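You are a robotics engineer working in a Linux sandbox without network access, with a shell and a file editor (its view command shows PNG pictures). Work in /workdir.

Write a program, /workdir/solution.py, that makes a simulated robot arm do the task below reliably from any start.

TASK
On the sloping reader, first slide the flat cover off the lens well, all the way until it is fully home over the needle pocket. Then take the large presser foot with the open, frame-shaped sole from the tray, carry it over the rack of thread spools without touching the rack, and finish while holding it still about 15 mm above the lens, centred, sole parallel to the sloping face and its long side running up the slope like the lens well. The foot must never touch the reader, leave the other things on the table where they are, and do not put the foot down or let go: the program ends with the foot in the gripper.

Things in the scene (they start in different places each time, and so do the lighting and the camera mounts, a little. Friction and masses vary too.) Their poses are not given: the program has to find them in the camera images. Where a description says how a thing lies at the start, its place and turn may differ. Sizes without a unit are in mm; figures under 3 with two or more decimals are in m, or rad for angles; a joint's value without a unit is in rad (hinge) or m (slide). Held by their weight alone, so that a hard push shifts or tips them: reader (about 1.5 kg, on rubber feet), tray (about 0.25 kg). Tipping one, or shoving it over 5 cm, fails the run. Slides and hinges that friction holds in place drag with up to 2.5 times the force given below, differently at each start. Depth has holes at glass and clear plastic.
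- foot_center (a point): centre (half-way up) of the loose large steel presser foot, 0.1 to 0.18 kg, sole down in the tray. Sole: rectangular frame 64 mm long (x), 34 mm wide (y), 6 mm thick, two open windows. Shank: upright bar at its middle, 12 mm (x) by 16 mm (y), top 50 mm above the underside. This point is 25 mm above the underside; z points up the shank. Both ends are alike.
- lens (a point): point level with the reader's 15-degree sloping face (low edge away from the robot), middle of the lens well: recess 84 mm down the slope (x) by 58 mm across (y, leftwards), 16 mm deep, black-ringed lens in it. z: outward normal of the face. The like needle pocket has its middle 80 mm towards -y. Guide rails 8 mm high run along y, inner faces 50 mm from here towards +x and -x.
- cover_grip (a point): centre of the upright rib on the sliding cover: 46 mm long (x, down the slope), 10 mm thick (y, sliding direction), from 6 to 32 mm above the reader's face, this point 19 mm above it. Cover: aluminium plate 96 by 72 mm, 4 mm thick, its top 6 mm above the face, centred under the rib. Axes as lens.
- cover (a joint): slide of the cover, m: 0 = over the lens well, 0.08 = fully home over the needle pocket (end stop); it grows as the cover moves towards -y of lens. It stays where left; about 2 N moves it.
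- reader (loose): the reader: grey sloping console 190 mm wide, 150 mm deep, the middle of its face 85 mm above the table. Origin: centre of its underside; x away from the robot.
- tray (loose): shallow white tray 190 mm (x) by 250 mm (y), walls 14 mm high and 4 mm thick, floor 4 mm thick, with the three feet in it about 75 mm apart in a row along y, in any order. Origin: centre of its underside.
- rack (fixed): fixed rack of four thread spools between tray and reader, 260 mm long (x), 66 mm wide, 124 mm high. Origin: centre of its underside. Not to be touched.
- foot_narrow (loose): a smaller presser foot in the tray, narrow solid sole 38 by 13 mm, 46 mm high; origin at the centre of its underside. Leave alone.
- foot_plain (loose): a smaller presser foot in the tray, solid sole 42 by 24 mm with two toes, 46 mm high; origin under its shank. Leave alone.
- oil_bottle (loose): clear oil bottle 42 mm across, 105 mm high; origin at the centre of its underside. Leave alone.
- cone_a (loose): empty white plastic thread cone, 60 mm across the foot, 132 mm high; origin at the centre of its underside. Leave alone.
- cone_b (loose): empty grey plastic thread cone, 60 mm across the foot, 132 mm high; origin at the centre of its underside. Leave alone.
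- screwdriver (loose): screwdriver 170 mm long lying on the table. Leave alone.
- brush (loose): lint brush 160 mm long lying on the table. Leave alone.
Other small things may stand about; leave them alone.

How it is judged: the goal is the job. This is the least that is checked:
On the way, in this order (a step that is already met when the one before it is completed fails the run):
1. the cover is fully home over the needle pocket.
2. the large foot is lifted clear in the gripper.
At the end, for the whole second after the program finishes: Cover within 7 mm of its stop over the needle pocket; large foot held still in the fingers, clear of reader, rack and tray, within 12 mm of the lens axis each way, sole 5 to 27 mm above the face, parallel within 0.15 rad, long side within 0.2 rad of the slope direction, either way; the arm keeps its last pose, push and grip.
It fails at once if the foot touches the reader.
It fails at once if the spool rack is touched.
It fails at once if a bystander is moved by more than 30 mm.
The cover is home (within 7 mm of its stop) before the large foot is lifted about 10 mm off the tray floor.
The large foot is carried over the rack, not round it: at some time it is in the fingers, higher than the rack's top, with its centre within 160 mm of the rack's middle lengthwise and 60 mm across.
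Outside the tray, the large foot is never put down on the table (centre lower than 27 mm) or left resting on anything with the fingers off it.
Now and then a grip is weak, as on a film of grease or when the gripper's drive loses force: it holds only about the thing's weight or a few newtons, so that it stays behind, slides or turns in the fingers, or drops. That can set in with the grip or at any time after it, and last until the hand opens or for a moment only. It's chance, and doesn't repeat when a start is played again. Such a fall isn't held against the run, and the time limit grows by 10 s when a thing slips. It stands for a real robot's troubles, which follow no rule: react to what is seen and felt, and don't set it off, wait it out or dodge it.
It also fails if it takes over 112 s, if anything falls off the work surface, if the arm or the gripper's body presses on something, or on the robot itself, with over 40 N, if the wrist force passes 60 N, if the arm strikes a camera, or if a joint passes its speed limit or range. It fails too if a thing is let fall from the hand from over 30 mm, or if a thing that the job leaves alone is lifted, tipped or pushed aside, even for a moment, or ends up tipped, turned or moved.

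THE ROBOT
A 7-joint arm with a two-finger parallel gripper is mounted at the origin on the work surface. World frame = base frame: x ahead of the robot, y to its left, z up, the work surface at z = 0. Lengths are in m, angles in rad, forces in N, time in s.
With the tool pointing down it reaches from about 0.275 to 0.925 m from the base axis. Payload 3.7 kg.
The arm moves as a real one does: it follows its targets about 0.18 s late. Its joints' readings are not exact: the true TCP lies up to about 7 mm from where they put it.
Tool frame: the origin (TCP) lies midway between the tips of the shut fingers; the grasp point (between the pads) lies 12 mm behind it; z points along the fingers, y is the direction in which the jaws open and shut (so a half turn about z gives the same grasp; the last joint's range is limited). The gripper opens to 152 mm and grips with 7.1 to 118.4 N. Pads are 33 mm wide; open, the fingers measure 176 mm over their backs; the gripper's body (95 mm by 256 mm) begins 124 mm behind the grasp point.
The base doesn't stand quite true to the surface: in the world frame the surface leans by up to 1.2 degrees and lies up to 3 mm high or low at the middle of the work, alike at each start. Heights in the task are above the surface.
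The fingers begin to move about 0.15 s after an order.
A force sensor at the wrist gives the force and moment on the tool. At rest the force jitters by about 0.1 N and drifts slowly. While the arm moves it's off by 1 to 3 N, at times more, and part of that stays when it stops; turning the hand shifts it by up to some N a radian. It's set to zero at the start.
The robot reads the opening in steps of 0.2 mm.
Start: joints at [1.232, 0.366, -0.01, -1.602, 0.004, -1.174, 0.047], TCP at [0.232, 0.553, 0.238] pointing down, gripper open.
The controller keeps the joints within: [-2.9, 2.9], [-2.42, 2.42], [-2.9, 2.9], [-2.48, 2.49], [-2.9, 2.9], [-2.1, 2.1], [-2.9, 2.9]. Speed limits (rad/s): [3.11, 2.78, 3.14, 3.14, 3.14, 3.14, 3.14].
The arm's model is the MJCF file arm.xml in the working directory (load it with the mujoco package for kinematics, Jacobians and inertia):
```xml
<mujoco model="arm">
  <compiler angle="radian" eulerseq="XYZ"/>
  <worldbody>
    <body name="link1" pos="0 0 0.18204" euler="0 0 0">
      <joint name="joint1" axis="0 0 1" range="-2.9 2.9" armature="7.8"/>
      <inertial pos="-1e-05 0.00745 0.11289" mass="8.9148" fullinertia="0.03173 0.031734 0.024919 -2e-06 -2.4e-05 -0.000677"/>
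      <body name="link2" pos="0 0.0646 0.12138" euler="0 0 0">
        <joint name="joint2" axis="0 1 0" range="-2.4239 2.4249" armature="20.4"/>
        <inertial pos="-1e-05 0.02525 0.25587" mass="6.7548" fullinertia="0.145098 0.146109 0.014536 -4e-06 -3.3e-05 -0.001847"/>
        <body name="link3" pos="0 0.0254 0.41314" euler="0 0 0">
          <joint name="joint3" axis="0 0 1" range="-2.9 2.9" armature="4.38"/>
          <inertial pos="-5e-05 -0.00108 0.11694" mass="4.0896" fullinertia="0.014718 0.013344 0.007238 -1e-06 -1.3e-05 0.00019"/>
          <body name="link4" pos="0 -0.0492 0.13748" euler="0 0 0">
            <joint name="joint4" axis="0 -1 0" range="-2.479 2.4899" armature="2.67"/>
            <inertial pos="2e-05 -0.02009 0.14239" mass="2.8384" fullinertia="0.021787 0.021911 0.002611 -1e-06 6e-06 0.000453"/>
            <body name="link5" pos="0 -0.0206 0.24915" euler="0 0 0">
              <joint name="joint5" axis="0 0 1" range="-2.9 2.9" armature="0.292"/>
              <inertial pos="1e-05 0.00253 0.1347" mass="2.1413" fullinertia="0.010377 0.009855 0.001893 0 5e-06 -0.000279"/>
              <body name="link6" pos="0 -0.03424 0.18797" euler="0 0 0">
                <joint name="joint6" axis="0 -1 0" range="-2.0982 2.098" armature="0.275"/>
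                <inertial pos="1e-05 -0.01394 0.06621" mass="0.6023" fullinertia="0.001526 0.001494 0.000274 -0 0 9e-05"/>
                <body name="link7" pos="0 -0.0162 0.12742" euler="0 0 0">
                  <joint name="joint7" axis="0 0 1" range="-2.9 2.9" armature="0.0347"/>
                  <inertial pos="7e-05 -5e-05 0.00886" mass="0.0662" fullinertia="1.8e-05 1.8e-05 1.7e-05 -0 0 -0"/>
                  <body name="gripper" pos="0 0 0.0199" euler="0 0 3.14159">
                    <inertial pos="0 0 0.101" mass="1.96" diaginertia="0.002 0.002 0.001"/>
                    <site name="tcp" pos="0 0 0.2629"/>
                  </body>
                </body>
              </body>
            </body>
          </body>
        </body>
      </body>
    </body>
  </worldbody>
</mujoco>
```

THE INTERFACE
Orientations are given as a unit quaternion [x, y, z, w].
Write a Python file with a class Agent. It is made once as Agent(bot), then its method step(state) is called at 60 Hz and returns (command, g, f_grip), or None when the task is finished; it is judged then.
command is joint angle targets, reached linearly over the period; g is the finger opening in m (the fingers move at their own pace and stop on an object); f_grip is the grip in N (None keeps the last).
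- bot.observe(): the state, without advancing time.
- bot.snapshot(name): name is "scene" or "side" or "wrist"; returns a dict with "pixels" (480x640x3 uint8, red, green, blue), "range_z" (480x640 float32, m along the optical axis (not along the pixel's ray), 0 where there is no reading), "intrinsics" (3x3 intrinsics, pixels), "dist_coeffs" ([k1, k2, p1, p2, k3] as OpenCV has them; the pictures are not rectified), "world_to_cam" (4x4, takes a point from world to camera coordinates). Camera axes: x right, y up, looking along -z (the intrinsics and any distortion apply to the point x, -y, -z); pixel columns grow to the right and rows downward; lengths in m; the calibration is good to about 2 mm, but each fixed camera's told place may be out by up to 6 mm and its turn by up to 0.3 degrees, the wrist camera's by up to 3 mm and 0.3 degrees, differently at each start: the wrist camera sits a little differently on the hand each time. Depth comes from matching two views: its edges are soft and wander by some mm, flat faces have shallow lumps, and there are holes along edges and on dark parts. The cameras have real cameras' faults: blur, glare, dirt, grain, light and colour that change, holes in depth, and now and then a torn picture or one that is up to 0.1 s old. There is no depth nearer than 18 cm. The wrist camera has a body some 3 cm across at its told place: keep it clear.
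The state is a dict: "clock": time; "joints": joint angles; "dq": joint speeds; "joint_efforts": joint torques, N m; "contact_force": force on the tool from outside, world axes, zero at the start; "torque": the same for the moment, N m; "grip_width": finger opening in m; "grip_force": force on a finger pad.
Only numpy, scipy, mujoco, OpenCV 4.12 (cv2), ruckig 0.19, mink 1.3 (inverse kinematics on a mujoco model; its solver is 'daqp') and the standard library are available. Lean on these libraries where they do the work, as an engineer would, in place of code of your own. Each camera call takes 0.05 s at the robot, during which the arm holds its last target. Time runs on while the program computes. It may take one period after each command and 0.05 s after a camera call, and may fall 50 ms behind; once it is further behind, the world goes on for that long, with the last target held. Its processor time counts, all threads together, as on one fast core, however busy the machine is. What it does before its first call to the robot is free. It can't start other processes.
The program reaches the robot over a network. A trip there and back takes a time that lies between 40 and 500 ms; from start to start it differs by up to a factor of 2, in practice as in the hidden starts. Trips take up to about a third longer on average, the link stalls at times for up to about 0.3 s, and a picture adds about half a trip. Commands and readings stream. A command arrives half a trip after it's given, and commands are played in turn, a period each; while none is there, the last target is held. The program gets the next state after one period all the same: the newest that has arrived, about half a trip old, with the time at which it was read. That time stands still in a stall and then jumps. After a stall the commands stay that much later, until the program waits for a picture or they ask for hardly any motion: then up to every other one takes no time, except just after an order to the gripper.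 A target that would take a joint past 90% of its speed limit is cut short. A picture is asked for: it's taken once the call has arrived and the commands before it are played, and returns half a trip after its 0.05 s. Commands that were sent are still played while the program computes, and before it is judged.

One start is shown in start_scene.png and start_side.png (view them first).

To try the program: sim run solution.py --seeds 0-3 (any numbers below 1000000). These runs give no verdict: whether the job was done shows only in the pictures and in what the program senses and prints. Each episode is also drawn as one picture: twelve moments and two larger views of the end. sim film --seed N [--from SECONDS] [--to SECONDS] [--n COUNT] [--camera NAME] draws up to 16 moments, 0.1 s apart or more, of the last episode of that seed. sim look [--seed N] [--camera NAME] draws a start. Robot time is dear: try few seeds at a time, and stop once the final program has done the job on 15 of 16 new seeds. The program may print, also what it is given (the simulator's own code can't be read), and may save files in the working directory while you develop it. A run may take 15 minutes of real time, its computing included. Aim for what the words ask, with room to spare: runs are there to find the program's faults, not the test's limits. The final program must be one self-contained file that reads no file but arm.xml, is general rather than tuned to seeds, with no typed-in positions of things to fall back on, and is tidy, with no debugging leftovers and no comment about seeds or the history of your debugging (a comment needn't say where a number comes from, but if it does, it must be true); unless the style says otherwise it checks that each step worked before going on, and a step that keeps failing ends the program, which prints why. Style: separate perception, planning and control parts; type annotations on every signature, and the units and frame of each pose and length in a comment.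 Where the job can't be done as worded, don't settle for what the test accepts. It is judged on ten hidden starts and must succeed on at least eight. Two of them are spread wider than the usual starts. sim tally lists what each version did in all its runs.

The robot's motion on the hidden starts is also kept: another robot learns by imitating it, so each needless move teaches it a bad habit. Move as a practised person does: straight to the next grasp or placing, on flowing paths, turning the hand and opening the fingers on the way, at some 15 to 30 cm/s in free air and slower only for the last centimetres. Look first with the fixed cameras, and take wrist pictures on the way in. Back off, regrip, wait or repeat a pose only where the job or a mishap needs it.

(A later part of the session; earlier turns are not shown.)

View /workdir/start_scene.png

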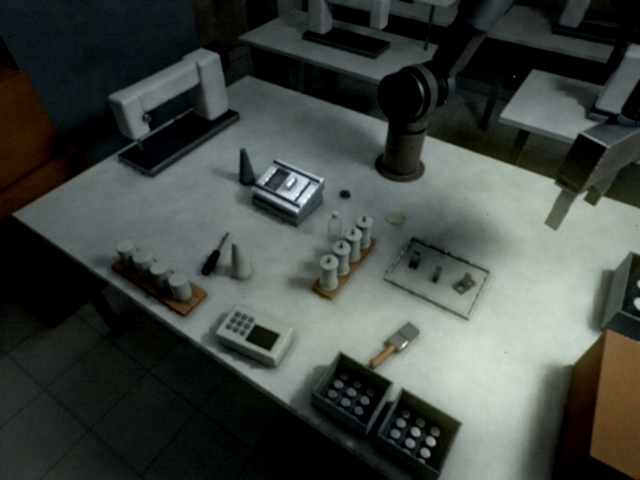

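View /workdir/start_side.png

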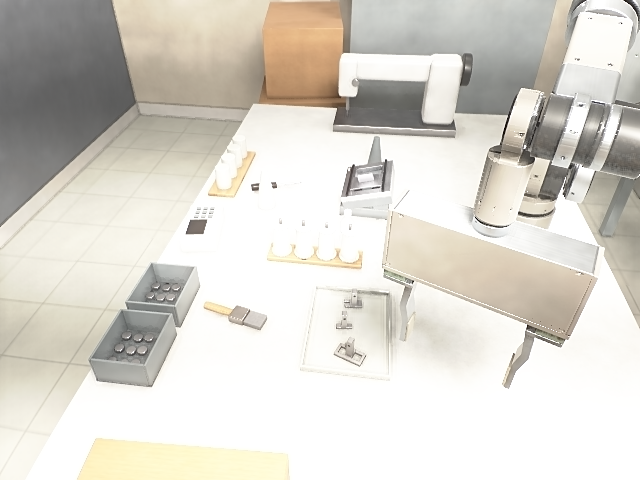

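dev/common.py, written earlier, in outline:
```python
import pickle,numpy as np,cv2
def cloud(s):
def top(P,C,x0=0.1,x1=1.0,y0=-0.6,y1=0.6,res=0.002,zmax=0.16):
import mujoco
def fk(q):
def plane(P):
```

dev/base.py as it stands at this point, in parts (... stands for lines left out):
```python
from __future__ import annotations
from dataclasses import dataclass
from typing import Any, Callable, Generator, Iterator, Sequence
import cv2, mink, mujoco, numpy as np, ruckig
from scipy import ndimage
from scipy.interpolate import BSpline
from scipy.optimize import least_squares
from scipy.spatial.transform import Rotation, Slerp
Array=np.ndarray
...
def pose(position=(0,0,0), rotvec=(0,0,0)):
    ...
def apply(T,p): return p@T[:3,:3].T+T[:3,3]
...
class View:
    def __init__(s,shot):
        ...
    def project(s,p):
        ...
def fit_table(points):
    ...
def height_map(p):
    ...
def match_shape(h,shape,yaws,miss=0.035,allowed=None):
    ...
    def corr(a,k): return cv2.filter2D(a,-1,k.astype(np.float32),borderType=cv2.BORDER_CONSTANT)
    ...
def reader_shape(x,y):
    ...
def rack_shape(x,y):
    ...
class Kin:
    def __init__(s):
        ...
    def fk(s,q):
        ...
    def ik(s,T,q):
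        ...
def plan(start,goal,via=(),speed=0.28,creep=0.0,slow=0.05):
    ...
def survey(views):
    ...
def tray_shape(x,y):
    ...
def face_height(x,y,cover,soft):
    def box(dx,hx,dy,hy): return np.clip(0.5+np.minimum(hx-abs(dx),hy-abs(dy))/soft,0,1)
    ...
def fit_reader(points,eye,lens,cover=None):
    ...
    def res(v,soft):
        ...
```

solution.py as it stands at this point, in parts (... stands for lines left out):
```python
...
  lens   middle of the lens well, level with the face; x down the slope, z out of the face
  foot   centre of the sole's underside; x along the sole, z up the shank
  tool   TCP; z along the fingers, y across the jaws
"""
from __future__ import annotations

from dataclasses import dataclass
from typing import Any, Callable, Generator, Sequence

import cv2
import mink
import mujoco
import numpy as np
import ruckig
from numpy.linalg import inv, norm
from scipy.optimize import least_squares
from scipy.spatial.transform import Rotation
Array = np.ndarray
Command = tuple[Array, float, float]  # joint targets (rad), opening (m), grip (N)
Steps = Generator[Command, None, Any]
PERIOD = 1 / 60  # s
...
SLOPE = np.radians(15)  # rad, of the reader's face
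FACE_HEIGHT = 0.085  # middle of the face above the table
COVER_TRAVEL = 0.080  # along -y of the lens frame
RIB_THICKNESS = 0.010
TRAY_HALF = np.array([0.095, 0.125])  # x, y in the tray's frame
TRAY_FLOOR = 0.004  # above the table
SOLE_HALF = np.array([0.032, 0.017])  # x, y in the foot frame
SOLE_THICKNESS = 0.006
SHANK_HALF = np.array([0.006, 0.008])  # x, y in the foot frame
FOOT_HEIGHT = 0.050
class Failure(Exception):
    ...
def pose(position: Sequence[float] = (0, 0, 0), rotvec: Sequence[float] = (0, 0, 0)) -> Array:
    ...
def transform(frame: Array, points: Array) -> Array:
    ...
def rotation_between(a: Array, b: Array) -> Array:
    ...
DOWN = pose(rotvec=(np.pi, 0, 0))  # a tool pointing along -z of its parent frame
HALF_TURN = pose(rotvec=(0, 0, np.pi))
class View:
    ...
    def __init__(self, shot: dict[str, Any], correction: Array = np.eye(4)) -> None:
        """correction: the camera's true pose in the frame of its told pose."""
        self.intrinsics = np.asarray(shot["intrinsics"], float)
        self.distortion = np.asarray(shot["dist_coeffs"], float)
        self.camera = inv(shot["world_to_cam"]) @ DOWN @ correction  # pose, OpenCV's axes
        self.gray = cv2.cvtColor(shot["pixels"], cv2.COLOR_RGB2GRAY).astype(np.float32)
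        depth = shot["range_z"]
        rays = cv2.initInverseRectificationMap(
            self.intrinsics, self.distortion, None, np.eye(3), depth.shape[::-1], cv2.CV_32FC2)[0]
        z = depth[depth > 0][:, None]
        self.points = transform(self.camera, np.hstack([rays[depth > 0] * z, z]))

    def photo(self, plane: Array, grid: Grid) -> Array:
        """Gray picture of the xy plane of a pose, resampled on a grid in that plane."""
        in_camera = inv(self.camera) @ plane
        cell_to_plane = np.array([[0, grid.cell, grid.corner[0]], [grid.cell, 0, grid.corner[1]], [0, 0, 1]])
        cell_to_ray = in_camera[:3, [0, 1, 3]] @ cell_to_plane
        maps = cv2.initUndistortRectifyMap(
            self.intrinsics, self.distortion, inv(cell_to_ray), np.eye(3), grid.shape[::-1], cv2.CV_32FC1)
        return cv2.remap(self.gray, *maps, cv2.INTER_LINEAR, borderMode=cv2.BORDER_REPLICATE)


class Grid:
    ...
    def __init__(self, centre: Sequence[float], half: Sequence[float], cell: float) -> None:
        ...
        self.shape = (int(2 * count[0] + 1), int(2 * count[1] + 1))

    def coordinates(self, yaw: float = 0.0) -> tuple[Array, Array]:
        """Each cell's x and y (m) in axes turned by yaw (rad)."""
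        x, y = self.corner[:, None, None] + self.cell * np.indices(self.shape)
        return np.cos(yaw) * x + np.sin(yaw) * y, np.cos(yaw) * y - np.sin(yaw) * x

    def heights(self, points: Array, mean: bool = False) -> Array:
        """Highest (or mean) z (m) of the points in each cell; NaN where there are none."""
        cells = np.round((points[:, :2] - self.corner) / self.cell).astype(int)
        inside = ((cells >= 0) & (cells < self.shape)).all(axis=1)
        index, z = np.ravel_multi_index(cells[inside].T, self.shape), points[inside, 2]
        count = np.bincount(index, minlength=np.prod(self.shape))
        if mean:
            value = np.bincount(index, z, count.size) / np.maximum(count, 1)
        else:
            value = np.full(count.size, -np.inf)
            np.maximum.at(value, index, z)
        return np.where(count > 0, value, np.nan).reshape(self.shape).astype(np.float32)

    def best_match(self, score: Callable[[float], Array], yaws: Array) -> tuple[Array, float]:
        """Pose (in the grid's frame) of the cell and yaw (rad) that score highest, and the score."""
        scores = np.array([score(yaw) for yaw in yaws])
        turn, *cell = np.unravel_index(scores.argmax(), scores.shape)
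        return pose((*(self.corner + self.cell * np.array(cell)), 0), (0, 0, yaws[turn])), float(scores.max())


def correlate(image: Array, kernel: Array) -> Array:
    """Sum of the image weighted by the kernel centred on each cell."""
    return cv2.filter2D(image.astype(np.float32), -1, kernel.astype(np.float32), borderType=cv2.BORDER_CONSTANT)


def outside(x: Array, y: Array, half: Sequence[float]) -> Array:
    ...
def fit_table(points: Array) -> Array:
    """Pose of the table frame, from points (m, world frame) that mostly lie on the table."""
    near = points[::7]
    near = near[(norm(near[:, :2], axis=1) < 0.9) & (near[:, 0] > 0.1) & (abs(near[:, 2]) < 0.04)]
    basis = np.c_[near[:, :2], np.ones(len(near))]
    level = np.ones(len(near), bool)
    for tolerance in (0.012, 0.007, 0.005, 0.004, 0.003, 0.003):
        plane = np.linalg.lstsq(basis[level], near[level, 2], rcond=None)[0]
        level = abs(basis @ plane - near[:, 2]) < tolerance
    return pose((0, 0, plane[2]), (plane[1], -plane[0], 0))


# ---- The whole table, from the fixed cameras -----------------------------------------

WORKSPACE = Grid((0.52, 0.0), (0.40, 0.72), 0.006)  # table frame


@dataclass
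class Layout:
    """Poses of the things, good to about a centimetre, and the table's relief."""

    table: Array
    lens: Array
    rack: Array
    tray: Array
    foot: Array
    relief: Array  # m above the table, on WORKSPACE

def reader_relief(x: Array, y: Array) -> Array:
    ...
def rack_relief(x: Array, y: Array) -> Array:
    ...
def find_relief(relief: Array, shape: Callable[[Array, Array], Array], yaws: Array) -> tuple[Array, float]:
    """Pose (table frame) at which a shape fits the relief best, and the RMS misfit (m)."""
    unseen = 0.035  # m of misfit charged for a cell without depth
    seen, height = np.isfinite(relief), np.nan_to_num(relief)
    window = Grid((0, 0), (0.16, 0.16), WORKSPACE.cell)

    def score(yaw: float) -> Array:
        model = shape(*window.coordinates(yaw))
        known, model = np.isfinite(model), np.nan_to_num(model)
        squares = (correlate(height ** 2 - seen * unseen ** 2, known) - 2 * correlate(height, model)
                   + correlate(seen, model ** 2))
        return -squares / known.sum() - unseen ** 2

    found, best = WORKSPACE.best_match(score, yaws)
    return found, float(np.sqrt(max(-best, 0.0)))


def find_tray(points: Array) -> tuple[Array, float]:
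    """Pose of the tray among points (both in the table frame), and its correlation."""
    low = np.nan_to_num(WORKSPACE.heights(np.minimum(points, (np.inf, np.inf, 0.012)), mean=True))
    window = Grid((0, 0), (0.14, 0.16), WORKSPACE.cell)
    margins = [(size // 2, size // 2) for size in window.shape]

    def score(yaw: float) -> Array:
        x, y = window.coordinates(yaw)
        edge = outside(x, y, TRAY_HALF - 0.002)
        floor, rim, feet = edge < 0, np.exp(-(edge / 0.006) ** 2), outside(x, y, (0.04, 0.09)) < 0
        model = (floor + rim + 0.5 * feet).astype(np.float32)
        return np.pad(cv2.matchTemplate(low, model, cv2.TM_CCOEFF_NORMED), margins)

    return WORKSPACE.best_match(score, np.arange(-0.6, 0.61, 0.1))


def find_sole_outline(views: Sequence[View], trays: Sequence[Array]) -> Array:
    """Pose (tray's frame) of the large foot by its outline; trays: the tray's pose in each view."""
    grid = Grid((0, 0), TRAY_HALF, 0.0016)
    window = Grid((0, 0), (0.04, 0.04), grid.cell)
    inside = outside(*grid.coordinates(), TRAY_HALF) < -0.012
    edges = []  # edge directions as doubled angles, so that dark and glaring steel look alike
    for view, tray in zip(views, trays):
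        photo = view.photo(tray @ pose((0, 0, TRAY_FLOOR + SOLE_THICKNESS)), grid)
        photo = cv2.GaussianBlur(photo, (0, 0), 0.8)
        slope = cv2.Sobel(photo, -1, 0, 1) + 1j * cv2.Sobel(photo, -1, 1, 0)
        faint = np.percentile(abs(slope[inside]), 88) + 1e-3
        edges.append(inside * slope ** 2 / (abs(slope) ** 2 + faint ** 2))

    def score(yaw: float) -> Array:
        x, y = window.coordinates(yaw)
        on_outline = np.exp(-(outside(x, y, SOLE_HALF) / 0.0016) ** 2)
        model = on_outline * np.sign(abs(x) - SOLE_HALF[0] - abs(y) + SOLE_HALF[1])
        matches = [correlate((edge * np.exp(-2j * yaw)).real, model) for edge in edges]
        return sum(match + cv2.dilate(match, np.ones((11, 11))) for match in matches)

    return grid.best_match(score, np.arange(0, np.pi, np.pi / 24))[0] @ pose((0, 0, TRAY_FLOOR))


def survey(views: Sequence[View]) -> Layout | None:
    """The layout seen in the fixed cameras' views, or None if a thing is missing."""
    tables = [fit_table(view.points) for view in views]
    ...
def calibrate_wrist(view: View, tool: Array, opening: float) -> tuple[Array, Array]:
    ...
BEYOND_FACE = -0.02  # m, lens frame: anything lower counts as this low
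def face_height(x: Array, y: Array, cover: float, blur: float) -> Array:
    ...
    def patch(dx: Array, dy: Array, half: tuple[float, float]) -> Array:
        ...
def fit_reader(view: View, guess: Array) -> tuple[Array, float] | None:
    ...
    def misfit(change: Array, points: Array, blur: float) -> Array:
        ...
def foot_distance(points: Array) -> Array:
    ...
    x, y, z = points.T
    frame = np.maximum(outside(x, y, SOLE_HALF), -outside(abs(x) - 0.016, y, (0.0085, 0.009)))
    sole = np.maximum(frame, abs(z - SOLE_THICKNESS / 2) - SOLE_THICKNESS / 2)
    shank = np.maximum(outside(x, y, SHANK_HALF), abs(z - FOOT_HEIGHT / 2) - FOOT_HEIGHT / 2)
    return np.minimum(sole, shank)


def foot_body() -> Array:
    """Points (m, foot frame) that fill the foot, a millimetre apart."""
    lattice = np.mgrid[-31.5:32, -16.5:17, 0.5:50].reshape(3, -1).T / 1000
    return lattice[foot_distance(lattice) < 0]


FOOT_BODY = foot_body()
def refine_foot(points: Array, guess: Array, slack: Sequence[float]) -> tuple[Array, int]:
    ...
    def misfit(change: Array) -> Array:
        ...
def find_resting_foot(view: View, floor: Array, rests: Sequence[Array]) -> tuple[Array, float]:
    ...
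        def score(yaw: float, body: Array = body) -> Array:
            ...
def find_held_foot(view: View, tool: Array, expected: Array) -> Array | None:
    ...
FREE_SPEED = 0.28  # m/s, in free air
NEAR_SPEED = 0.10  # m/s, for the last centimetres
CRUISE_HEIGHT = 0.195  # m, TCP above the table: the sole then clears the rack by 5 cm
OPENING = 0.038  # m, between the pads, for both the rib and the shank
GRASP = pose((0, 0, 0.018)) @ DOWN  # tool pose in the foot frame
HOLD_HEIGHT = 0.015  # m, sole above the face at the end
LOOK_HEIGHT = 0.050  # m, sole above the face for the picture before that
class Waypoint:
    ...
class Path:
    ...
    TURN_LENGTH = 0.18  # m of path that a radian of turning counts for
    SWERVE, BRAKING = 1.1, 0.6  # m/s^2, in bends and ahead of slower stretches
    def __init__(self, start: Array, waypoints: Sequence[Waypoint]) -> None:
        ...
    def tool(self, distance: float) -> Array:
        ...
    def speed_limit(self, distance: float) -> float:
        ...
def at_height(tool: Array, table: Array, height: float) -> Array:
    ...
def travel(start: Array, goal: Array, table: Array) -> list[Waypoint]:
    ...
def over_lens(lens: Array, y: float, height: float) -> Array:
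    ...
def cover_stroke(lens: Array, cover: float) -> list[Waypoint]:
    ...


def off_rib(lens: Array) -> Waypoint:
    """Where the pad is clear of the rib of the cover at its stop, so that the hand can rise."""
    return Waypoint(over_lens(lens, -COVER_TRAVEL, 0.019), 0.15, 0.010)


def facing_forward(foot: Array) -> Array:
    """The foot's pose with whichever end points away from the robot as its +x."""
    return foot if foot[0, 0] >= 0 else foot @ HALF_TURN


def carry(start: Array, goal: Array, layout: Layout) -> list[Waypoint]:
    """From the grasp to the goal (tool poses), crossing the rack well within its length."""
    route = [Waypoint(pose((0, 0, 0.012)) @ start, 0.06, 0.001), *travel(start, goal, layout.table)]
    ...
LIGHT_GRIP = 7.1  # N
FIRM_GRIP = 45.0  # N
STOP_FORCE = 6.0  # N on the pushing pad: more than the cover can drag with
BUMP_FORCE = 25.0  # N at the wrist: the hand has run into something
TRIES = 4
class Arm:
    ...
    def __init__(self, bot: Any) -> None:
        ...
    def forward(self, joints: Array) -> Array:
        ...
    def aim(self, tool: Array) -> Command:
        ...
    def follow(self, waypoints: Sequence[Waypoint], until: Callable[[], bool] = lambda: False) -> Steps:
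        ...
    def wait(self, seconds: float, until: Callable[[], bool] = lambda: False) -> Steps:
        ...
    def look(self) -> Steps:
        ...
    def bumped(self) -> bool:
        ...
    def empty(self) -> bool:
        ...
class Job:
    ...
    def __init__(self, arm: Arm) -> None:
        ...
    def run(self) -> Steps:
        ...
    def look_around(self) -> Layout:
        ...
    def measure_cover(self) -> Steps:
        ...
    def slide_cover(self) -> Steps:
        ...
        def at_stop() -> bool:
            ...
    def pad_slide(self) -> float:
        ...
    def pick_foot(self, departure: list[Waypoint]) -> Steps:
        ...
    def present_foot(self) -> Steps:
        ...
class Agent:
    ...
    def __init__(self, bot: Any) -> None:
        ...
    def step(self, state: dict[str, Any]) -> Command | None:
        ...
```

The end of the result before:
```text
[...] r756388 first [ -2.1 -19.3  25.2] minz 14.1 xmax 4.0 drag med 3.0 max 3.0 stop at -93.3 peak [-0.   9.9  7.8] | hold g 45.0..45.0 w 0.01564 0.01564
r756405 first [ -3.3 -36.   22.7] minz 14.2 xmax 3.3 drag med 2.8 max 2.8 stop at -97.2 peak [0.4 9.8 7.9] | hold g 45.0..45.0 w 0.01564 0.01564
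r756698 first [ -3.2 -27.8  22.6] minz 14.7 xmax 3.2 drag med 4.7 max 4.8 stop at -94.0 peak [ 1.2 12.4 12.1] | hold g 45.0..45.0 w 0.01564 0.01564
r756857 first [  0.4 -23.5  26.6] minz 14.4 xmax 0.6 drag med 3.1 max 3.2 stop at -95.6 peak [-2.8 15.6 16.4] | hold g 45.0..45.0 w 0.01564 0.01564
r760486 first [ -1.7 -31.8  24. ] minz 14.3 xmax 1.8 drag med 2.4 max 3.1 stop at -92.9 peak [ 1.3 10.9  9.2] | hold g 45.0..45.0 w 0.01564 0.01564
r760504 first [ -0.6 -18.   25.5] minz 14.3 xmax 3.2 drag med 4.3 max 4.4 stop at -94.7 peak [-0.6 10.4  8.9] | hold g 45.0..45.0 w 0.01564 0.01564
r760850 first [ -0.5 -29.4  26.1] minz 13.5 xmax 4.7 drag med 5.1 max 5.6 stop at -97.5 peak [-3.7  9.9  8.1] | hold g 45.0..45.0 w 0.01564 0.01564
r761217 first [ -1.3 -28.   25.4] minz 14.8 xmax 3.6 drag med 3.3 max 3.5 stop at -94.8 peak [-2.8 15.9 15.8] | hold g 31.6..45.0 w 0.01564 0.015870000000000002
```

```bash
cd /workdir; cp solution.py dev/v1_solution.py; python - <<'E'
s=open('solution.py').read()

# ---------------- View / Grid
s=s.replace('''        depth = shot["range_z"]
        rays''','''        self.depth = depth = shot["range_z"]
        rays''')
s=s.replace('''    def photo(self''','''    def firm_points(self) -> Array:
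        """The points (m, world frame) that are not smeared across a depth edge."""
        spread = cv2.morphologyEx(cv2.medianBlur(self.depth, 3), cv2.MORPH_GRADIENT, np.ones((3, 3)))
        return self.points[spread[self.depth > 0] < 0.005]

    def agreement(self, body: Array) -> float:
        """Share of a body's pixels whose depth is as it should be; body: dense points (m, world frame)."""
        points = transform(inv(self.camera), body)
        points = points[np.argsort(points[:, 2])]
        pixels = cv2.projectPoints(points, np.zeros(3), np.zeros(3), self.intrinsics, self.distortion)[0]
        column, row = np.clip(pixels[:, 0].round(), 0, np.array(self.depth.shape[::-1]) - 1).astype(int).T
        _, nearest = np.unique(row // 2 * self.depth.shape[1] + column // 2, return_index=True)
        gap = self.depth[row[nearest], column[nearest]] - points[nearest, 2]
        unhidden = gap > -0.008
        return float(np.sum(abs(gap) < 0.003) / max(unhidden.sum(), len(gap) / 4))

    def photo(self''')
s=s.replace('''    def heights(self, points: Array, mean: bool = False) -> Array:
        """Highest (or mean) z (m) of the points in each cell; NaN where there are none."""
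        cells = np.round((points[:, :2] - self.corner) / self.cell).astype(int)
''','''    def cells(self, points: Array) -> Array:
        """Row and column under each point (m); they may lie off the grid."""
        return np.round((points[:, :2] - self.corner) / self.cell).astype(int)

    def under(self, values: Array, points: Array) -> Array:
        """The value in the cell nearest to each point (m)."""
        return values[tuple(np.clip(self.cells(points), 0, np.array(self.shape) - 1).T)]

    def heights(self, points: Array, mean: bool = False) -> Array:
        """Highest (or mean) z (m) of the points in each cell; NaN where there are none."""
        cells = self.cells(points)
''')
s=s.replace('''    foot: Array
    relief: Array  # m above the table, on WORKSPACE
''','''    foot: Array  # at its place in the tray
    relief: Array  # m above the table, on WORKSPACE; NaN where unseen
''')

a=s.index("def foot_body()");b=s.index("# ====",a)
s=s[:a]+'''def foot_skin() -> Array:
    """Points (m, foot frame) all over the foot's surface, a millimetre apart."""
    lattice = np.mgrid[-31.7:32:64j, -16.7:17:34j, 0.3:49.7:50j].reshape(3, -1).T / 1000
    distance = foot_distance(lattice)
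    return lattice[(distance < 0.0001) & (distance > -0.001)]


FOOT_SKIN = foot_skin()


def tipped(axis: int) -> Array:
    """Pose of the foot fallen over along its x (0) or y (1), in the frame of the floor under it."""
    angle = np.pi / 2 + np.arctan2(SOLE_HALF[axis] - SHANK_HALF[axis], FOOT_HEIGHT - SOLE_THICKNESS)
    turned = pose(rotvec=angle * np.eye(3)[1 - axis])
    skin = transform(turned, FOOT_SKIN)
    return pose((*-skin[:, :2].mean(axis=0), -skin[:, 2].min())) @ turned


UPRIGHT = [np.eye(4)]
ANY_WAY_UP = [np.eye(4), tipped(0), tipped(1)]


def refine_foot(points: Array, guess: Array, slack: Sequence[float]) -> Array:
    """Foot pose fitted to points (m; same frame as the guess).

    slack: how far the guess may be out along (m) and about (rad) the foot's axes.
    """

    def misfit(change: Array, near: Array, reach: float) -> Array:
        distance = foot_distance(transform(inv(pose(change[:3], change[3:])), near))
        return np.r_[np.arctan(3 * distance / reach), change / slack]

    for reach in (0.009, 0.0045):
        local = transform(inv(guess), points)
        near = local[foot_distance(local) < reach]
        fit = least_squares(misfit, np.zeros(6), args=(near[::1 + len(near) // 1500], reach),
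                            x_scale=np.array([1, 1, 1, 40, 40, 40]) / 1000, max_nfev=12, ftol=1e-3)
        guess = guess @ pose(fit.x[:3], fit.x[3:])
    return guess


def foot_candidates(view: View, floor: Array, rests: Sequence[Array]) -> list[tuple[Array, float]]:
    """For each rest, the likeliest foot pose near the floor's origin and its match (1 at best).

    floor: a pose whose xy plane is about that of the surface under the foot.
    rests: ways in which the foot may rest, as poses in the frame of that surface.
    """
    grid, window = Grid((0, 0), (0.18, 0.18), 0.002), Grid((0, 0), (0.056, 0.056), 0.002)
    points = transform(inv(floor), view.points)
    points = points[(outside(points[:, 0], points[:, 1], (0.18, 0.18)) < 0) & (points[:, 2] < 0.085)]
    relief = grid.heights(points, mean=True)
    graded = np.clip(np.nan_to_num(relief) * 4000 + 128, 0, 255).astype(np.uint8)
    ground = (cv2.medianBlur(graded, 41) - 128.0) / 4000  # m, the surface without small things
    raised = points[points[:, 2] > grid.under(ground, points) + 0.003]
    levels = ((0.003, 0.7), (0.020, 0.3))  # height above the ground (m), weight
    above = [np.nan_to_num(np.sign(relief - ground - level)) for level, _ in levels]

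    def score(rest: Array, yaw: float) -> Array:
        model = window.heights(transform(pose(rotvec=(0, 0, yaw)) @ rest, FOOT_SKIN))
        total = np.zeros(grid.shape)
        for (level, weight), seen in zip(levels, above):
            solid = (model > level).astype(np.uint8)
            around = cv2.dilate(solid, np.ones((7, 7))) - solid
            total += weight / 2 * correlate(seen, solid / solid.sum() - around / around.sum())
        return total

    candidates = []
    for rest in rests:
        span = np.pi if rest[2, 2] > 0.99 else 2 * np.pi
        place, match = grid.best_match(partial(score, rest), np.arange(0, span, np.pi / 18))
        place[2, 3] = grid.under(ground, place[None, :3, 3])[0]
        candidates.append((floor @ refine_foot(raised, place @ rest, (0.003, 0.003, 0.003, 0.05, 0.05, 0.1)), match))
    return candidates


def find_resting_foot(view: View, floors: Sequence[Array], rests: Sequence[Array]) -> Array | None:
    """Pose of the large foot on one of the floors (poses), or None if nothing there is shaped like it."""
    best, best_rating = None, 0.0
    for floor in floors:
        for foot, match in foot_candidates(view, floor, rests):
            agreement = view.agreement(transform(foot, FOOT_SKIN))
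            if match > 0.4 and agreement > 0.7 and match + agreement > best_rating:
                best, best_rating = foot, match + agreement
    return best


def find_held_foot(view: View, tool: Array, expected: Array) -> Array | None:
    """Pose (tool frame) of the foot in the fingers, which may have slid or turned from `expected`."""
    points = transform(inv(tool), view.points)
    x, y, z = points.T
    off_fingers = (z > 0.004) | (abs(x) > 0.021) | (abs(y) < 0.004)
    points = points[off_fingers & (abs(x) < 0.06) & (abs(y) < 0.022) & (z > -0.04) & (z < 0.062)]
    sample = points[::1 + len(points) // 250]
    pivot = pose((0, 0, -0.012))  # tool frame, between the pads
    shifts = np.mgrid[-0.012:0.0121:0.003, 0:1, -0.006:0.031:0.002].reshape(3, -1).T
    guesses = []
    for turn in np.arange(-0.84, 0.85, 0.07):
        turned = pivot @ pose(rotvec=(0, turn, 0)) @ inv(pivot) @ expected
        shifted = (sample - shifts[:, None]).reshape(-1, 3)
        on_foot = np.exp(-(foot_distance(transform(inv(turned), shifted)) / 0.0015) ** 2)
        counts = on_foot.reshape(len(shifts), len(sample)).sum(axis=1)
        guesses.append((counts.max(), pose(shifts[counts.argmax()]) @ turned))
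    for guess in (expected, max(guesses, key=lambda entry: entry[0])[1]):
        held = refine_foot(points, guess, (0.005, 0.003, 0.005, 0.003, 0.1, 0.003))
        if view.agreement(transform(tool @ held, FOOT_SKIN)) > 0.7:
            return held
    return None


def obstacles(view: View, tool: Array, foot: Array, layout: Layout) -> Array:
    """Height (m above the table, on WORKSPACE) of everything but the hand and the foot."""
    points = view.firm_points()
    points = points[(transform(inv(tool), points)[:, 2] > 0.015)
                    & (foot_distance(transform(inv(foot), points)) > 0.005)]
    near = cv2.dilate(np.nan_to_num(WORKSPACE.heights(transform(inv(layout.table), points), mean=True)), np.ones((3, 3)))
    far = cv2.medianBlur(np.nan_to_num(layout.relief), 3)
    tall = np.where(near > 0.09, near, 0) + 0 * far
    return near


'''+s[b:]
s=s.replace("from typing import","from functools import partial\nfrom typing import")
open('solution.py','w').write(s)
E
cat > dev/t6.py <<'E'
import sys,glob,os;sys.path.insert(0,'/workdir')
from common import *
from solution import *
import time
np.set_printoptions(precision=3,suppress=True,linewidth=190)
for n in sys.argv[1:]:
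    steps,shots=load(n)
    w=[s for s in shots if s[0]=='wrist'];fx=[s for s in shots if s[0]!='wrist']
    if len(w)<5: continue
    mount,corr=calibrate_wrist(View(w[0][1]),fk(steps[0][0]['joints']),.152)
    L=survey([View(s[1]) for s in fx[:2]]);v=View(w[2][1],corr);t=time.time()
    f=find_resting_foot(v,[L.foot],UPRIGHT);t=time.time()-t
    c=foot_candidates(v,L.foot,ANY_WAY_UP)
    print(n,'%.2f'%t,np.array([(m,v.agreement(transform(p,FOOT_SKIN))) for p,m in c]).ravel(),'tilt',rotation_between(L.table,facing_forward(f))[:2],end=' ')
    # erase the large foot
    sh=dict(w[2][1]);d=sh['range_z'].copy();loc=transform(inv(f),v.points);e=transform(inv(f),v.camera[:3,3])
    k=(foot_distance(loc)<0.012);z=d[d>0];z[k]*=(e[2]/(e[2]-loc[k,2]));d[d>0]=z;sh['range_z']=d;v2=View(sh,corr)
    print('| without',np.array([(m,v2.agreement(transform(p,FOOT_SKIN))) for p,m in foot_candidates(v2,L.foot,ANY_WAY_UP)]).ravel(),end=' | held ')
    for s in w[3:5]:
        v=View(s[1],corr);tool=v.camera@inv(mount);t=time.time();h=find_held_foot(v,tool,inv(GRASP))
        print(None if h is None else '%.2f %.2fs'%(v.agreement(transform(tool@h,FOOT_SKIN)),time.time()-t),end=' ')
    print()
E
OMP_NUM_THREADS=1 python dev/t6.py $(ls data | grep '^r7[56]' | sed s/.pkl//)
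```

```text
r752714 0.14 [0.594 0.911 0.443 0.111 0.395 0.115] tilt [0.    0.012] | without [0.415 0.389 0.449 0.111 0.347 0.065] | held 0.82 0.05s 0.78 0.05s 
r752725 0.13 [0.54  0.852 0.433 0.14  0.342 0.087] tilt [0.015 0.021] | without [0.386 0.228 0.433 0.14  0.328 0.065] | held 0.79 0.05s 0.76 0.06s 
r756388 0.10 [0.549 0.871 0.475 0.131 0.335 0.09 ] tilt [0.001 0.004] | without [0.394 0.523 0.475 0.131 0.335 0.09 ] | held 0.74 0.05s 0.81 0.05s 
r756405 0.10 [0.529 0.841 0.457 0.092 0.366 0.107] tilt [-0.006  0.021] | without [0.409 0.393 0.457 0.092 0.366 0.107] | held 0.79 0.04s 0.78 0.05s 
Traceback (most recent call last):
  File "/workdir/dev/t6.py", line 14, in <module>
    print(n,'%.2f'%t,np.array([(m,v.agreement(transform(p,FOOT_SKIN))) for p,m in c]).ravel(),'tilt',rotation_between(L.table,facing_forward(f))[:2],end=' ')
                                                                                                                              ~~~~~~~~~~~~~~^^^
  File "/workdir/solution.py", line 579, in facing_forward
    return foot if foot[0, 0] >= 0 else foot @ HALF_TURN
                   ~~~~^^^^^^
TypeError: 'NoneType' object is not subscriptable
```

```bash
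cd /workdir; cat > dev/t7.py <<'E'
import sys,glob,os;sys.path.insert(0,'/workdir')
from common import *
from solution import *
rows=[]
for n in sys.argv[1:]:
    steps,shots=load(n)
    w=[s for s in shots if s[0]=='wrist'];fx=[s for s in shots if s[0]!='wrist']
    L=survey([View(s[1]) for s in fx[:2]]);v=View(w[2][1]);r=[]
    for pts in (v.points,v.firm_points()):
        grid=Grid((0,0),(.12,.12),.002);p=transform(inv(L.foot),pts);p=p[p[:,2]<.085];h=grid.heights(p,mean=True)
        graded = np.clip(np.nan_to_num(h) * 4000 + 128, 0, 255).astype(np.uint8);g=(cv2.medianBlur(graded, 41) - 128.0) / 4000
        im=cv2.applyColorMap(np.clip(np.nan_to_num(h-g)/0.025*255+30,0,255).astype(np.uint8),cv2.COLORMAP_TURBO);im[np.isnan(h)]=0
        r.append(cv2.resize(im,None,fx=4,fy=4,interpolation=0))
    print([(m,(inv(L.foot)@f)[:3,3],v.agreement(transform(f,FOOT_SKIN))) for f,m in foot_candidates(v,L.foot,UPRIGHT)])
    rows.append(np.hstack(r))
cv2.imwrite('pics/a.png',np.vstack(rows))
E
python dev/t7.py r756698 r756405
```

View /workdir/pics/a.png

```text
[(0.5015757530927658, array([-0.0133, -0.0049, -0.0011]), 0.11418685121107267)]
[(0.5337696671485901, array([-0.0043, -0.0065, -0.0044]), 0.8442028985507246)]
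```

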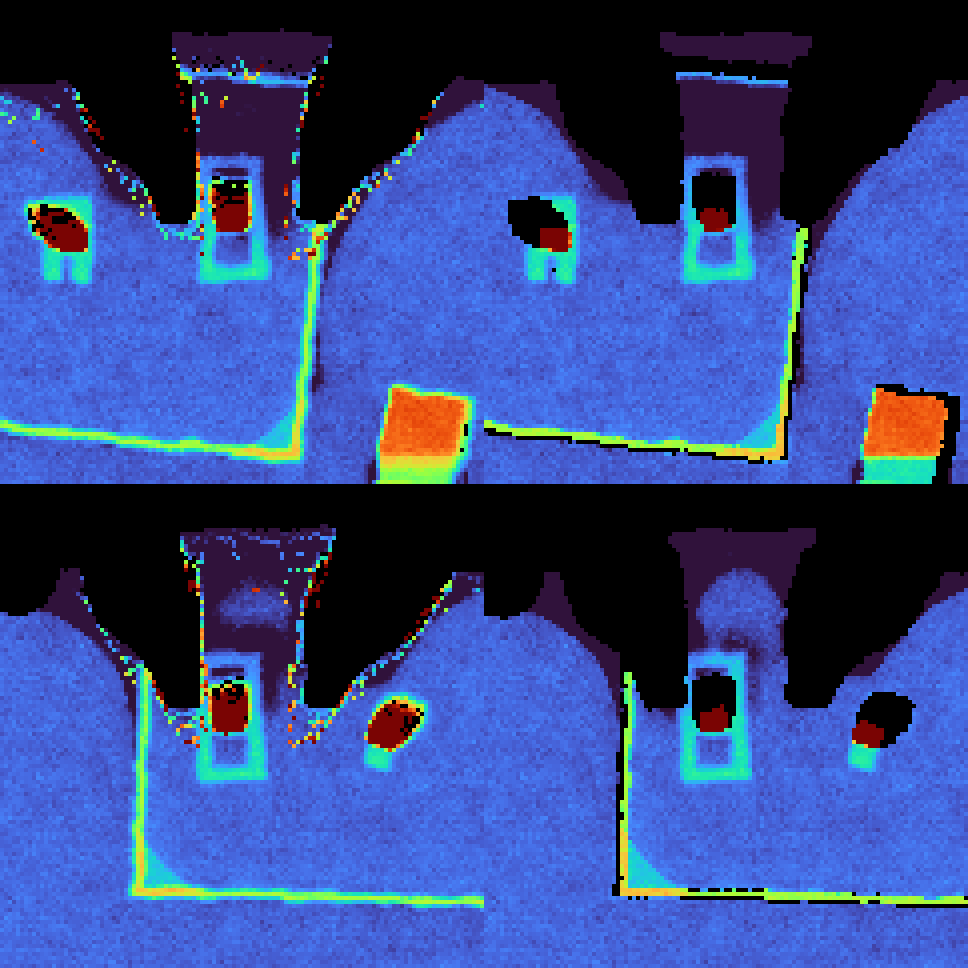

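```bash
cd /workdir; python - <<'E'
s=open('solution.py').read()
a=s.index("    def best_match");b=s.index("def correlate")
s=s[:a]+'''    def matches(self, score: Callable[[float], Array], yaws: Array) -> Iterator[tuple[Array, float]]:
        """Distinct places as poses (grid's frame) with their scores, best first; score: yaw (rad) -> cells."""
        scores = np.array([score(yaw) for yaw in yaws])
        best, turn = scores.max(axis=0), scores.argmax(axis=0)
        peaks = np.argwhere(best == cv2.dilate(best, np.ones((15, 15))))
        for row, column in peaks[np.argsort(-best[tuple(peaks.T)])]:
            x, y = self.corner + self.cell * np.array([row, column])
            yield pose((x, y, 0), (0, 0, yaws[turn[row, column]])), float(best[row, column])


'''+s[b:]
s=s.replace("WORKSPACE.best_match(score, yaws)","next(WORKSPACE.matches(score, yaws))")
s=s.replace("WORKSPACE.best_match(score, np.arange(-0.6, 0.61, 0.1))","next(WORKSPACE.matches(score, np.arange(-0.6, 0.61, 0.1)))")
s=s.replace("    return grid.best_match(score, np.arange(0, np.pi, np.pi / 24))[0] @ pose","    sole, _ = next(grid.matches(score, np.arange(0, np.pi, np.pi / 24)))\n    return sole @ pose")
s=s.replace("Generator, Sequence","Generator, Iterator, Sequence").replace("from typing import","from itertools import islice, product\nfrom typing import")
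a=s.index("def foot_candidates");b=s.index("def find_held_foot")
s=s[:a]+'''def find_resting_foot(view: View, floor: Array, rests: Sequence[Array]) -> Array | None:
    """Pose of the large foot near the floor's origin, or None if nothing there is shaped like it.

    floor: a pose whose xy plane is about that of the surface under the foot.
    rests: ways in which the foot may rest, as poses in the frame of that surface.
    """
    grid, window = Grid((0, 0), (0.2, 0.2), 0.002), Grid((0, 0), (0.056, 0.056), 0.002)
    points = transform(inv(floor), view.firm_points())
    points = points[(outside(points[:, 0], points[:, 1], (0.2, 0.2)) < 0) & (points[:, 2] < 0.085)]
    relief = grid.heights(points, mean=True)
    neutral = 255 * (np.indices(grid.shape).sum(axis=0) % 2)  # a chequer that does not shift a median
    graded = np.where(np.isnan(relief), neutral, np.clip(relief * 4000 + 128, 0, 255)).astype(np.uint8)
    ground = (cv2.medianBlur(graded, 41) - 127.5) / 4000  # m, the surface without small things
    raised = points[points[:, 2] > grid.under(ground, points) + 0.003]
    levels = ((0.003, 0.7), (0.020, 0.3))  # height above the ground (m), weight
    above = [np.nan_to_num(np.sign(relief - ground - level)) for level, _ in levels]

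    def score(rest: Array, yaw: float) -> Array:
        model = window.heights(transform(pose(rotvec=(0, 0, yaw)) @ rest, FOOT_SKIN))
        total = np.zeros(grid.shape)
        for (level, weight), seen in zip(levels, above):
            solid = (model > level).astype(np.uint8)
            around = cv2.dilate(solid, np.ones((7, 7))) - solid
            total += weight / 2 * correlate(seen, solid / solid.sum() - around / around.sum())
        return total

    for rest in rests:
        span = np.pi if rest[2, 2] > 0.99 else 2 * np.pi  # upright, both ends are alike
        for place, _ in islice(grid.matches(partial(score, rest), np.arange(0, span, np.pi / 18)), 3):
            place[2, 3] = grid.under(ground, place[None, :3, 3])[0]
            foot = floor @ refine_foot(raised, place @ rest, (0.003, 0.003, 0.003, 0.05, 0.05, 0.1))
            if view.agreement(transform(foot, FOOT_SKIN)) > FOOT_AGREEMENT:
                return foot
    return None


'''+s[b:]
s=s.replace("FOOT_SKIN = foot_skin()\n","FOOT_SKIN = foot_skin()\nFOOT_AGREEMENT = 0.7  # share of its pixels that must fit for a thing to count as the large foot\n")
s=s.replace("FOOT_SKIN)) > 0.7:","FOOT_SKIN)) > FOOT_AGREEMENT:")
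s=s.replace("    points = transform(inv(tool), view.points)\n    x, y, z = points.T\n    off_f","    points = transform(inv(tool), view.firm_points())\n    x, y, z = points.T\n    off_f")
s=s.replace('''        spread = cv2.morphologyEx(cv2.medianBlur(self.depth, 3), cv2.MORPH_GRADIENT, np.ones((3, 3)))
        return self.points[spread[self.depth > 0] < 0.005]
''','''        return self.points[self.firm[self.depth > 0]]
''')
s=s.replace('''        z = depth[depth > 0][:, None]
''','''        z = depth[depth > 0][:, None]
        spread = cv2.morphologyEx(cv2.medianBlur(depth, 3), cv2.MORPH_GRADIENT, np.ones((3, 3)))
        self.firm = (depth > 0) & (spread < 0.005)  # pixels away from depth edges
''')
s=s.replace('''        gap = self.depth[row[nearest], column[nearest]] - points[nearest, 2]
        unhidden = gap > -0.008
        return float(np.sum(abs(gap) < 0.003) / max(unhidden.sum(), len(gap) / 4))
''','''        row, column = row[nearest], column[nearest]
        gap = self.depth[row, column] - points[nearest, 2]
        judged = self.firm[row, column] & (gap > -0.008)  # anything much nearer hides the body
        return float(np.sum(abs(gap[judged]) < 0.003) / max(judged.sum(), len(gap) / 4))
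''')
open('solution.py','w').write(s)
E
cat > dev/t6.py <<'E'
import sys,glob,os;sys.path.insert(0,'/workdir')
from common import *
from solution import *
import time
np.set_printoptions(precision=3,suppress=True,linewidth=190)
A=[];o=View.agreement
def ag(s,b): r=o(s,b);A.append(round(r,2));return r
View.agreement=ag
for n in sys.argv[1:]:
    steps,shots=load(n)
    w=[s for s in shots if s[0]=='wrist'];fx=[s for s in shots if s[0]!='wrist']
    if len(w)<5: continue
    mount,corr=calibrate_wrist(View(w[0][1]),fk(steps[0][0]['joints']),.152)
    L=survey([View(s[1]) for s in fx[:2]]);v=View(w[2][1],corr);t=time.time()
    f=find_resting_foot(v,L.foot,UPRIGHT);t=time.time()-t
    print(n,'%.2f'%t,A,'tilt',rotation_between(L.table,facing_forward(f))[:2],end=' ');A.clear()
    sh=dict(w[2][1]);d=sh['range_z'].copy();loc=transform(inv(f),v.points);e=transform(inv(f),v.camera[:3,3])
    k=(foot_distance(loc)<0.012);z=d[d>0];z[k]*=(e[2]/(e[2]-loc[k,2]));d[d>0]=z;sh['range_z']=d;v2=View(sh,corr);t=time.time()
    find_resting_foot(v2,L.foot,ANY_WAY_UP);print('| without',max(A),'%.2fs'%(time.time()-t),end=' | held ');A.clear()
    for s in w[3:5]:
        v=View(s[1],corr);tool=v.camera@inv(mount)
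        for ex in (inv(GRASP),pose((.004,0,-.015),(0,.4,0))@inv(GRASP)@pose((0,0,0))):
            h=find_held_foot(v,tool,ex);print(A,end=' ');A.clear()
    print()
E
OMP_NUM_THREADS=1 python dev/t6.py $(ls data | grep '^r7[56]' | sed s/.pkl//)
```

```text
r752714 0.14 [0.98] tilt [0.008 0.009] | without 0.71 0.21s | held [0.98] [0.24, 0.98] [0.94] [0.23, 0.94] 
r752725 0.12 [0.95] tilt [0.014 0.004] | without 0.4 0.69s | held [0.96] [0.24, 0.96] [0.95] [0.23, 0.95] 
r756388 0.14 [0.95] tilt [-0.01  -0.005] | without 0.75 0.18s | held [0.97] [0.33, 0.96] [0.96] [0.35, 0.96] 
r756405 0.14 [0.94] tilt [-0.     0.004] | without 0.59 0.65s | held [0.97] [0.19, 0.97] [0.98] [0.22, 0.96] 
r756698 0.16 [0.9] tilt [-0.004  0.004] | without 0.74 0.23s | held [0.94] [0.21, 0.94] [0.95] [0.23, 0.95] 
r756857 0.16 [0.95] tilt [-0.002  0.005] | without 0.37 0.58s | held [0.94] [0.28, 0.94] [0.97] [0.26, 0.95] 
r760486 0.13 [0.93] tilt [ 0.002 -0.002] | without 0.77 0.16s | held [0.98] [0.25, 0.98] [0.97] [0.26, 0.97] 
r760504 0.12 [0.93] tilt [0.006 0.002] | without 0.83 0.16s | held [0.96] [0.25, 0.94] [0.98] [0.28, 0.98] 
r760850 0.11 [0.94] tilt [-0.01   0.009] | without 0.51 0.61s | held [0.99] [0.28, 0.99] [1.0] [0.27, 1.0] 
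r761217 0.13 [0.92] tilt [-0.005  0.003] | without 0.64 0.62s | held [0.96] [0.3, 0.96] [0.96] [0.27, 0.96]
```

```bash
cd /workdir; python - <<'E'
s=open('solution.py').read()
s=s.replace('''            foot = floor @ refine_foot(raised, place @ rest, (0.003, 0.003, 0.003, 0.05, 0.05, 0.1))
            if view.agreement(transform(foot, FOOT_SKIN)) > FOOT_AGREEMENT:
                return foot
''','''            foot = refine_foot(raised, place @ rest, (0.003, 0.003, 0.003, 0.05, 0.05, 0.1))
            sunk = place[2, 3] - transform(foot, FOOT_SKIN)[:, 2].mean() + transform(rest, FOOT_SKIN)[:, 2].mean()
            if sunk < 0.002 and view.agreement(transform(floor @ foot, FOOT_SKIN)) > FOOT_AGREEMENT:
                return floor @ foot
''').replace("abs(gap[judged]) < 0.003","abs(gap[judged]) < 0.002")
open('solution.py','w').write(s)
E
sed -i 's/max(A)/max(A+[0])/' dev/t6.py
OMP_NUM_THREADS=1 python dev/t6.py $(ls data | grep '^r7[56]' | sed s/.pkl//)
```

```text
r752714 0.16 [0.89] tilt [0.008 0.009] | without 0.68 0.83s | held [0.93] [0.17, 0.93] [0.9] [0.15, 0.89] 
r752725 0.12 [0.83] tilt [0.014 0.004] | without 0.32 0.59s | held [0.87] [0.19, 0.89] [0.9] [0.17, 0.9] 
r756388 0.12 [0.86] tilt [-0.01  -0.005] | without 0.71 0.16s | held [0.92] [0.23, 0.91] [0.9] [0.22, 0.9] 
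r756405 0.12 [0.82] tilt [-0.     0.004] | without 0.47 0.57s | held [0.91] [0.15, 0.91] [0.92] [0.14, 0.92] 
r756698 0.12 [0.79] tilt [-0.004  0.004] | without 0.71 0.16s | held [0.88] [0.16, 0.89] [0.89] [0.17, 0.89] 
r756857 0.13 [0.85] tilt [-0.002  0.005] | without 0.32 0.64s | held [0.89] [0.17, 0.89] [0.92] [0.15, 0.9] 
r760486 0.11 [0.85] tilt [ 0.002 -0.002] | without 0.73 0.15s | held [0.94] [0.14, 0.95] [0.93] [0.17, 0.92] 
r760504 0.14 [0.83] tilt [0.006 0.002] | without 0.75 0.19s | held [0.89] [0.13, 0.88] [0.93] [0.15, 0.93] 
r760850 0.14 [0.82] tilt [-0.01   0.009] | without 0.3 0.61s | held [0.92] [0.17, 0.92] [0.94] [0.18, 0.95] 
r761217 0.12 [0.84] tilt [-0.005  0.003] | without 0.4 0.56s | held [0.91] [0.21, 0.91] [0.9] [0.17, 0.9]
```

```bash
cd /workdir; cat > dev/t7.py <<'E'
import sys,glob,os;sys.path.insert(0,'/workdir')
from common import *
from solution import *
rows=[]
for n in sys.argv[1:]:
    steps,shots=load(n)
    w=[s for s in shots if s[0]=='wrist'];fx=[s for s in shots if s[0]!='wrist']
    L=survey([View(s[1]) for s in fx[:2]]);v=View(w[2][1]);f=find_resting_foot(v,L.foot,UPRIGHT)
    sh=dict(w[2][1]);d=sh['range_z'].copy();loc=transform(inv(f),v.points);e=transform(inv(f),v.camera[:3,3])
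    k=(foot_distance(loc)<0.012);z=d[d>0];z[k]*=(e[2]/(e[2]-loc[k,2]));d[d>0]=z;sh['range_z']=d;v2=View(sh)
    g=find_resting_foot(v2,L.foot,ANY_WAY_UP);print(inv(f)@g)
    H=np.zeros((480,640));H[d>0]=transform(inv(f),v2.points)[:,2]
    im=cv2.applyColorMap(np.clip(H/0.05*255+30,0,255).astype(np.uint8),cv2.COLORMAP_TURBO);im[~v2.firm]=0
    im=cv2.resize(im,None,fx=3,fy=3,interpolation=0)
    px=cv2.projectPoints(transform(inv(v.camera)@g,FOOT_SKIN[::5]),np.zeros(3),np.zeros(3),v.intrinsics,v.distortion)[0][:,0]*3
    im[px[:,1].astype(int),px[:,0].astype(int)]=255
    rows.append(im[450:1050,500:1400])
cv2.imwrite('pics/a.png',np.vstack([np.hstack(rows[:2]),np.hstack(rows[2:])]))
E
python dev/t7.py r756388 r756698 r760486 r760504
```

View /workdir/pics/a.png

```text
Traceback (most recent call last):
  File "/workdir/dev/t7.py", line 11, in <module>
    g=find_resting_foot(v2,L.foot,ANY_WAY_UP);print(inv(f)@g)
                                                    ~~~~~~^~
ValueError: matmul: Input operand 1 does not have enough dimensions (has 0, gufunc core with signature (n?,k),(k,m?)->(n?,m?) requires 1)
```

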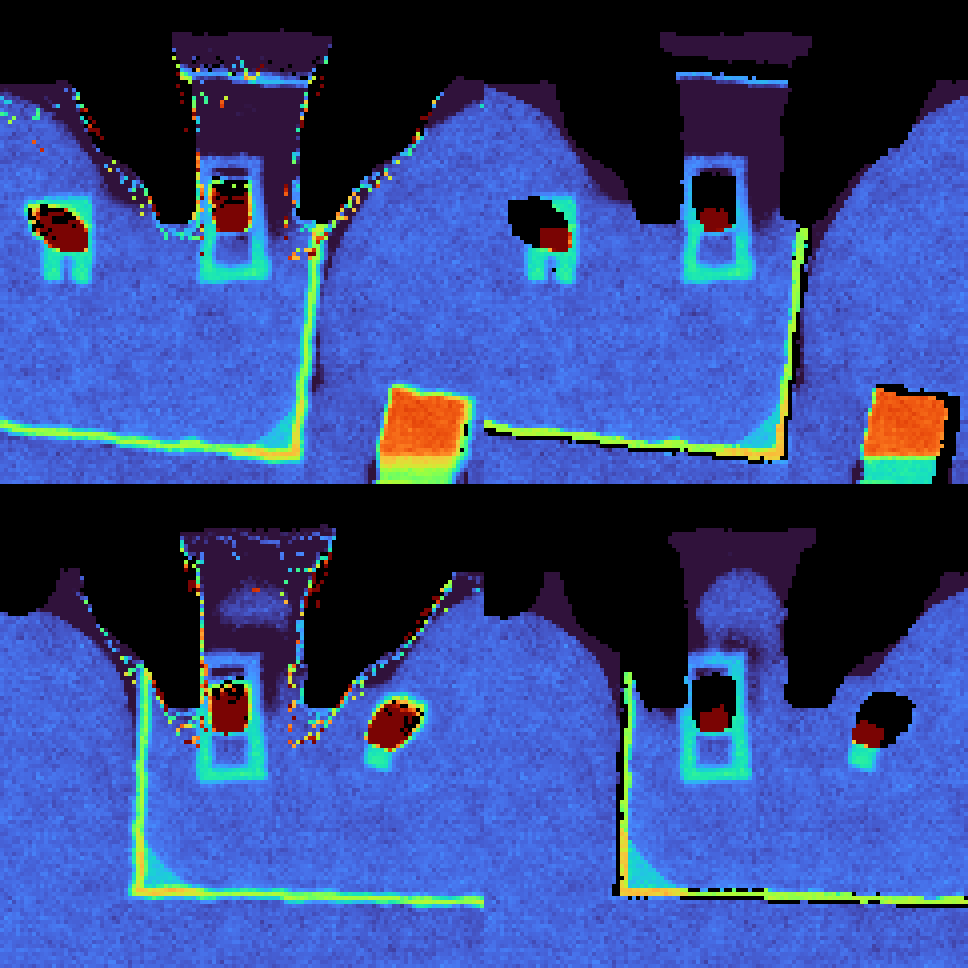

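```bash
cd /workdir; sed -i 's/^rows=\[\]/rows=[];import solution;solution.FOOT_AGREEMENT=.62/' dev/t7.py; python dev/t7.py r756388 r756698 r760486 r760504
```

View /workdir/pics/a.png

```text
Traceback (most recent call last):
  File "/workdir/dev/t7.py", line 11, in <module>
    g=find_resting_foot(v2,L.foot,ANY_WAY_UP);print(inv(f)@g)
                                                    ~~~~~~^~
ValueError: matmul: Input operand 1 does not have enough dimensions (has 0, gufunc core with signature (n?,k),(k,m?)->(n?,m?) requires 1)
```

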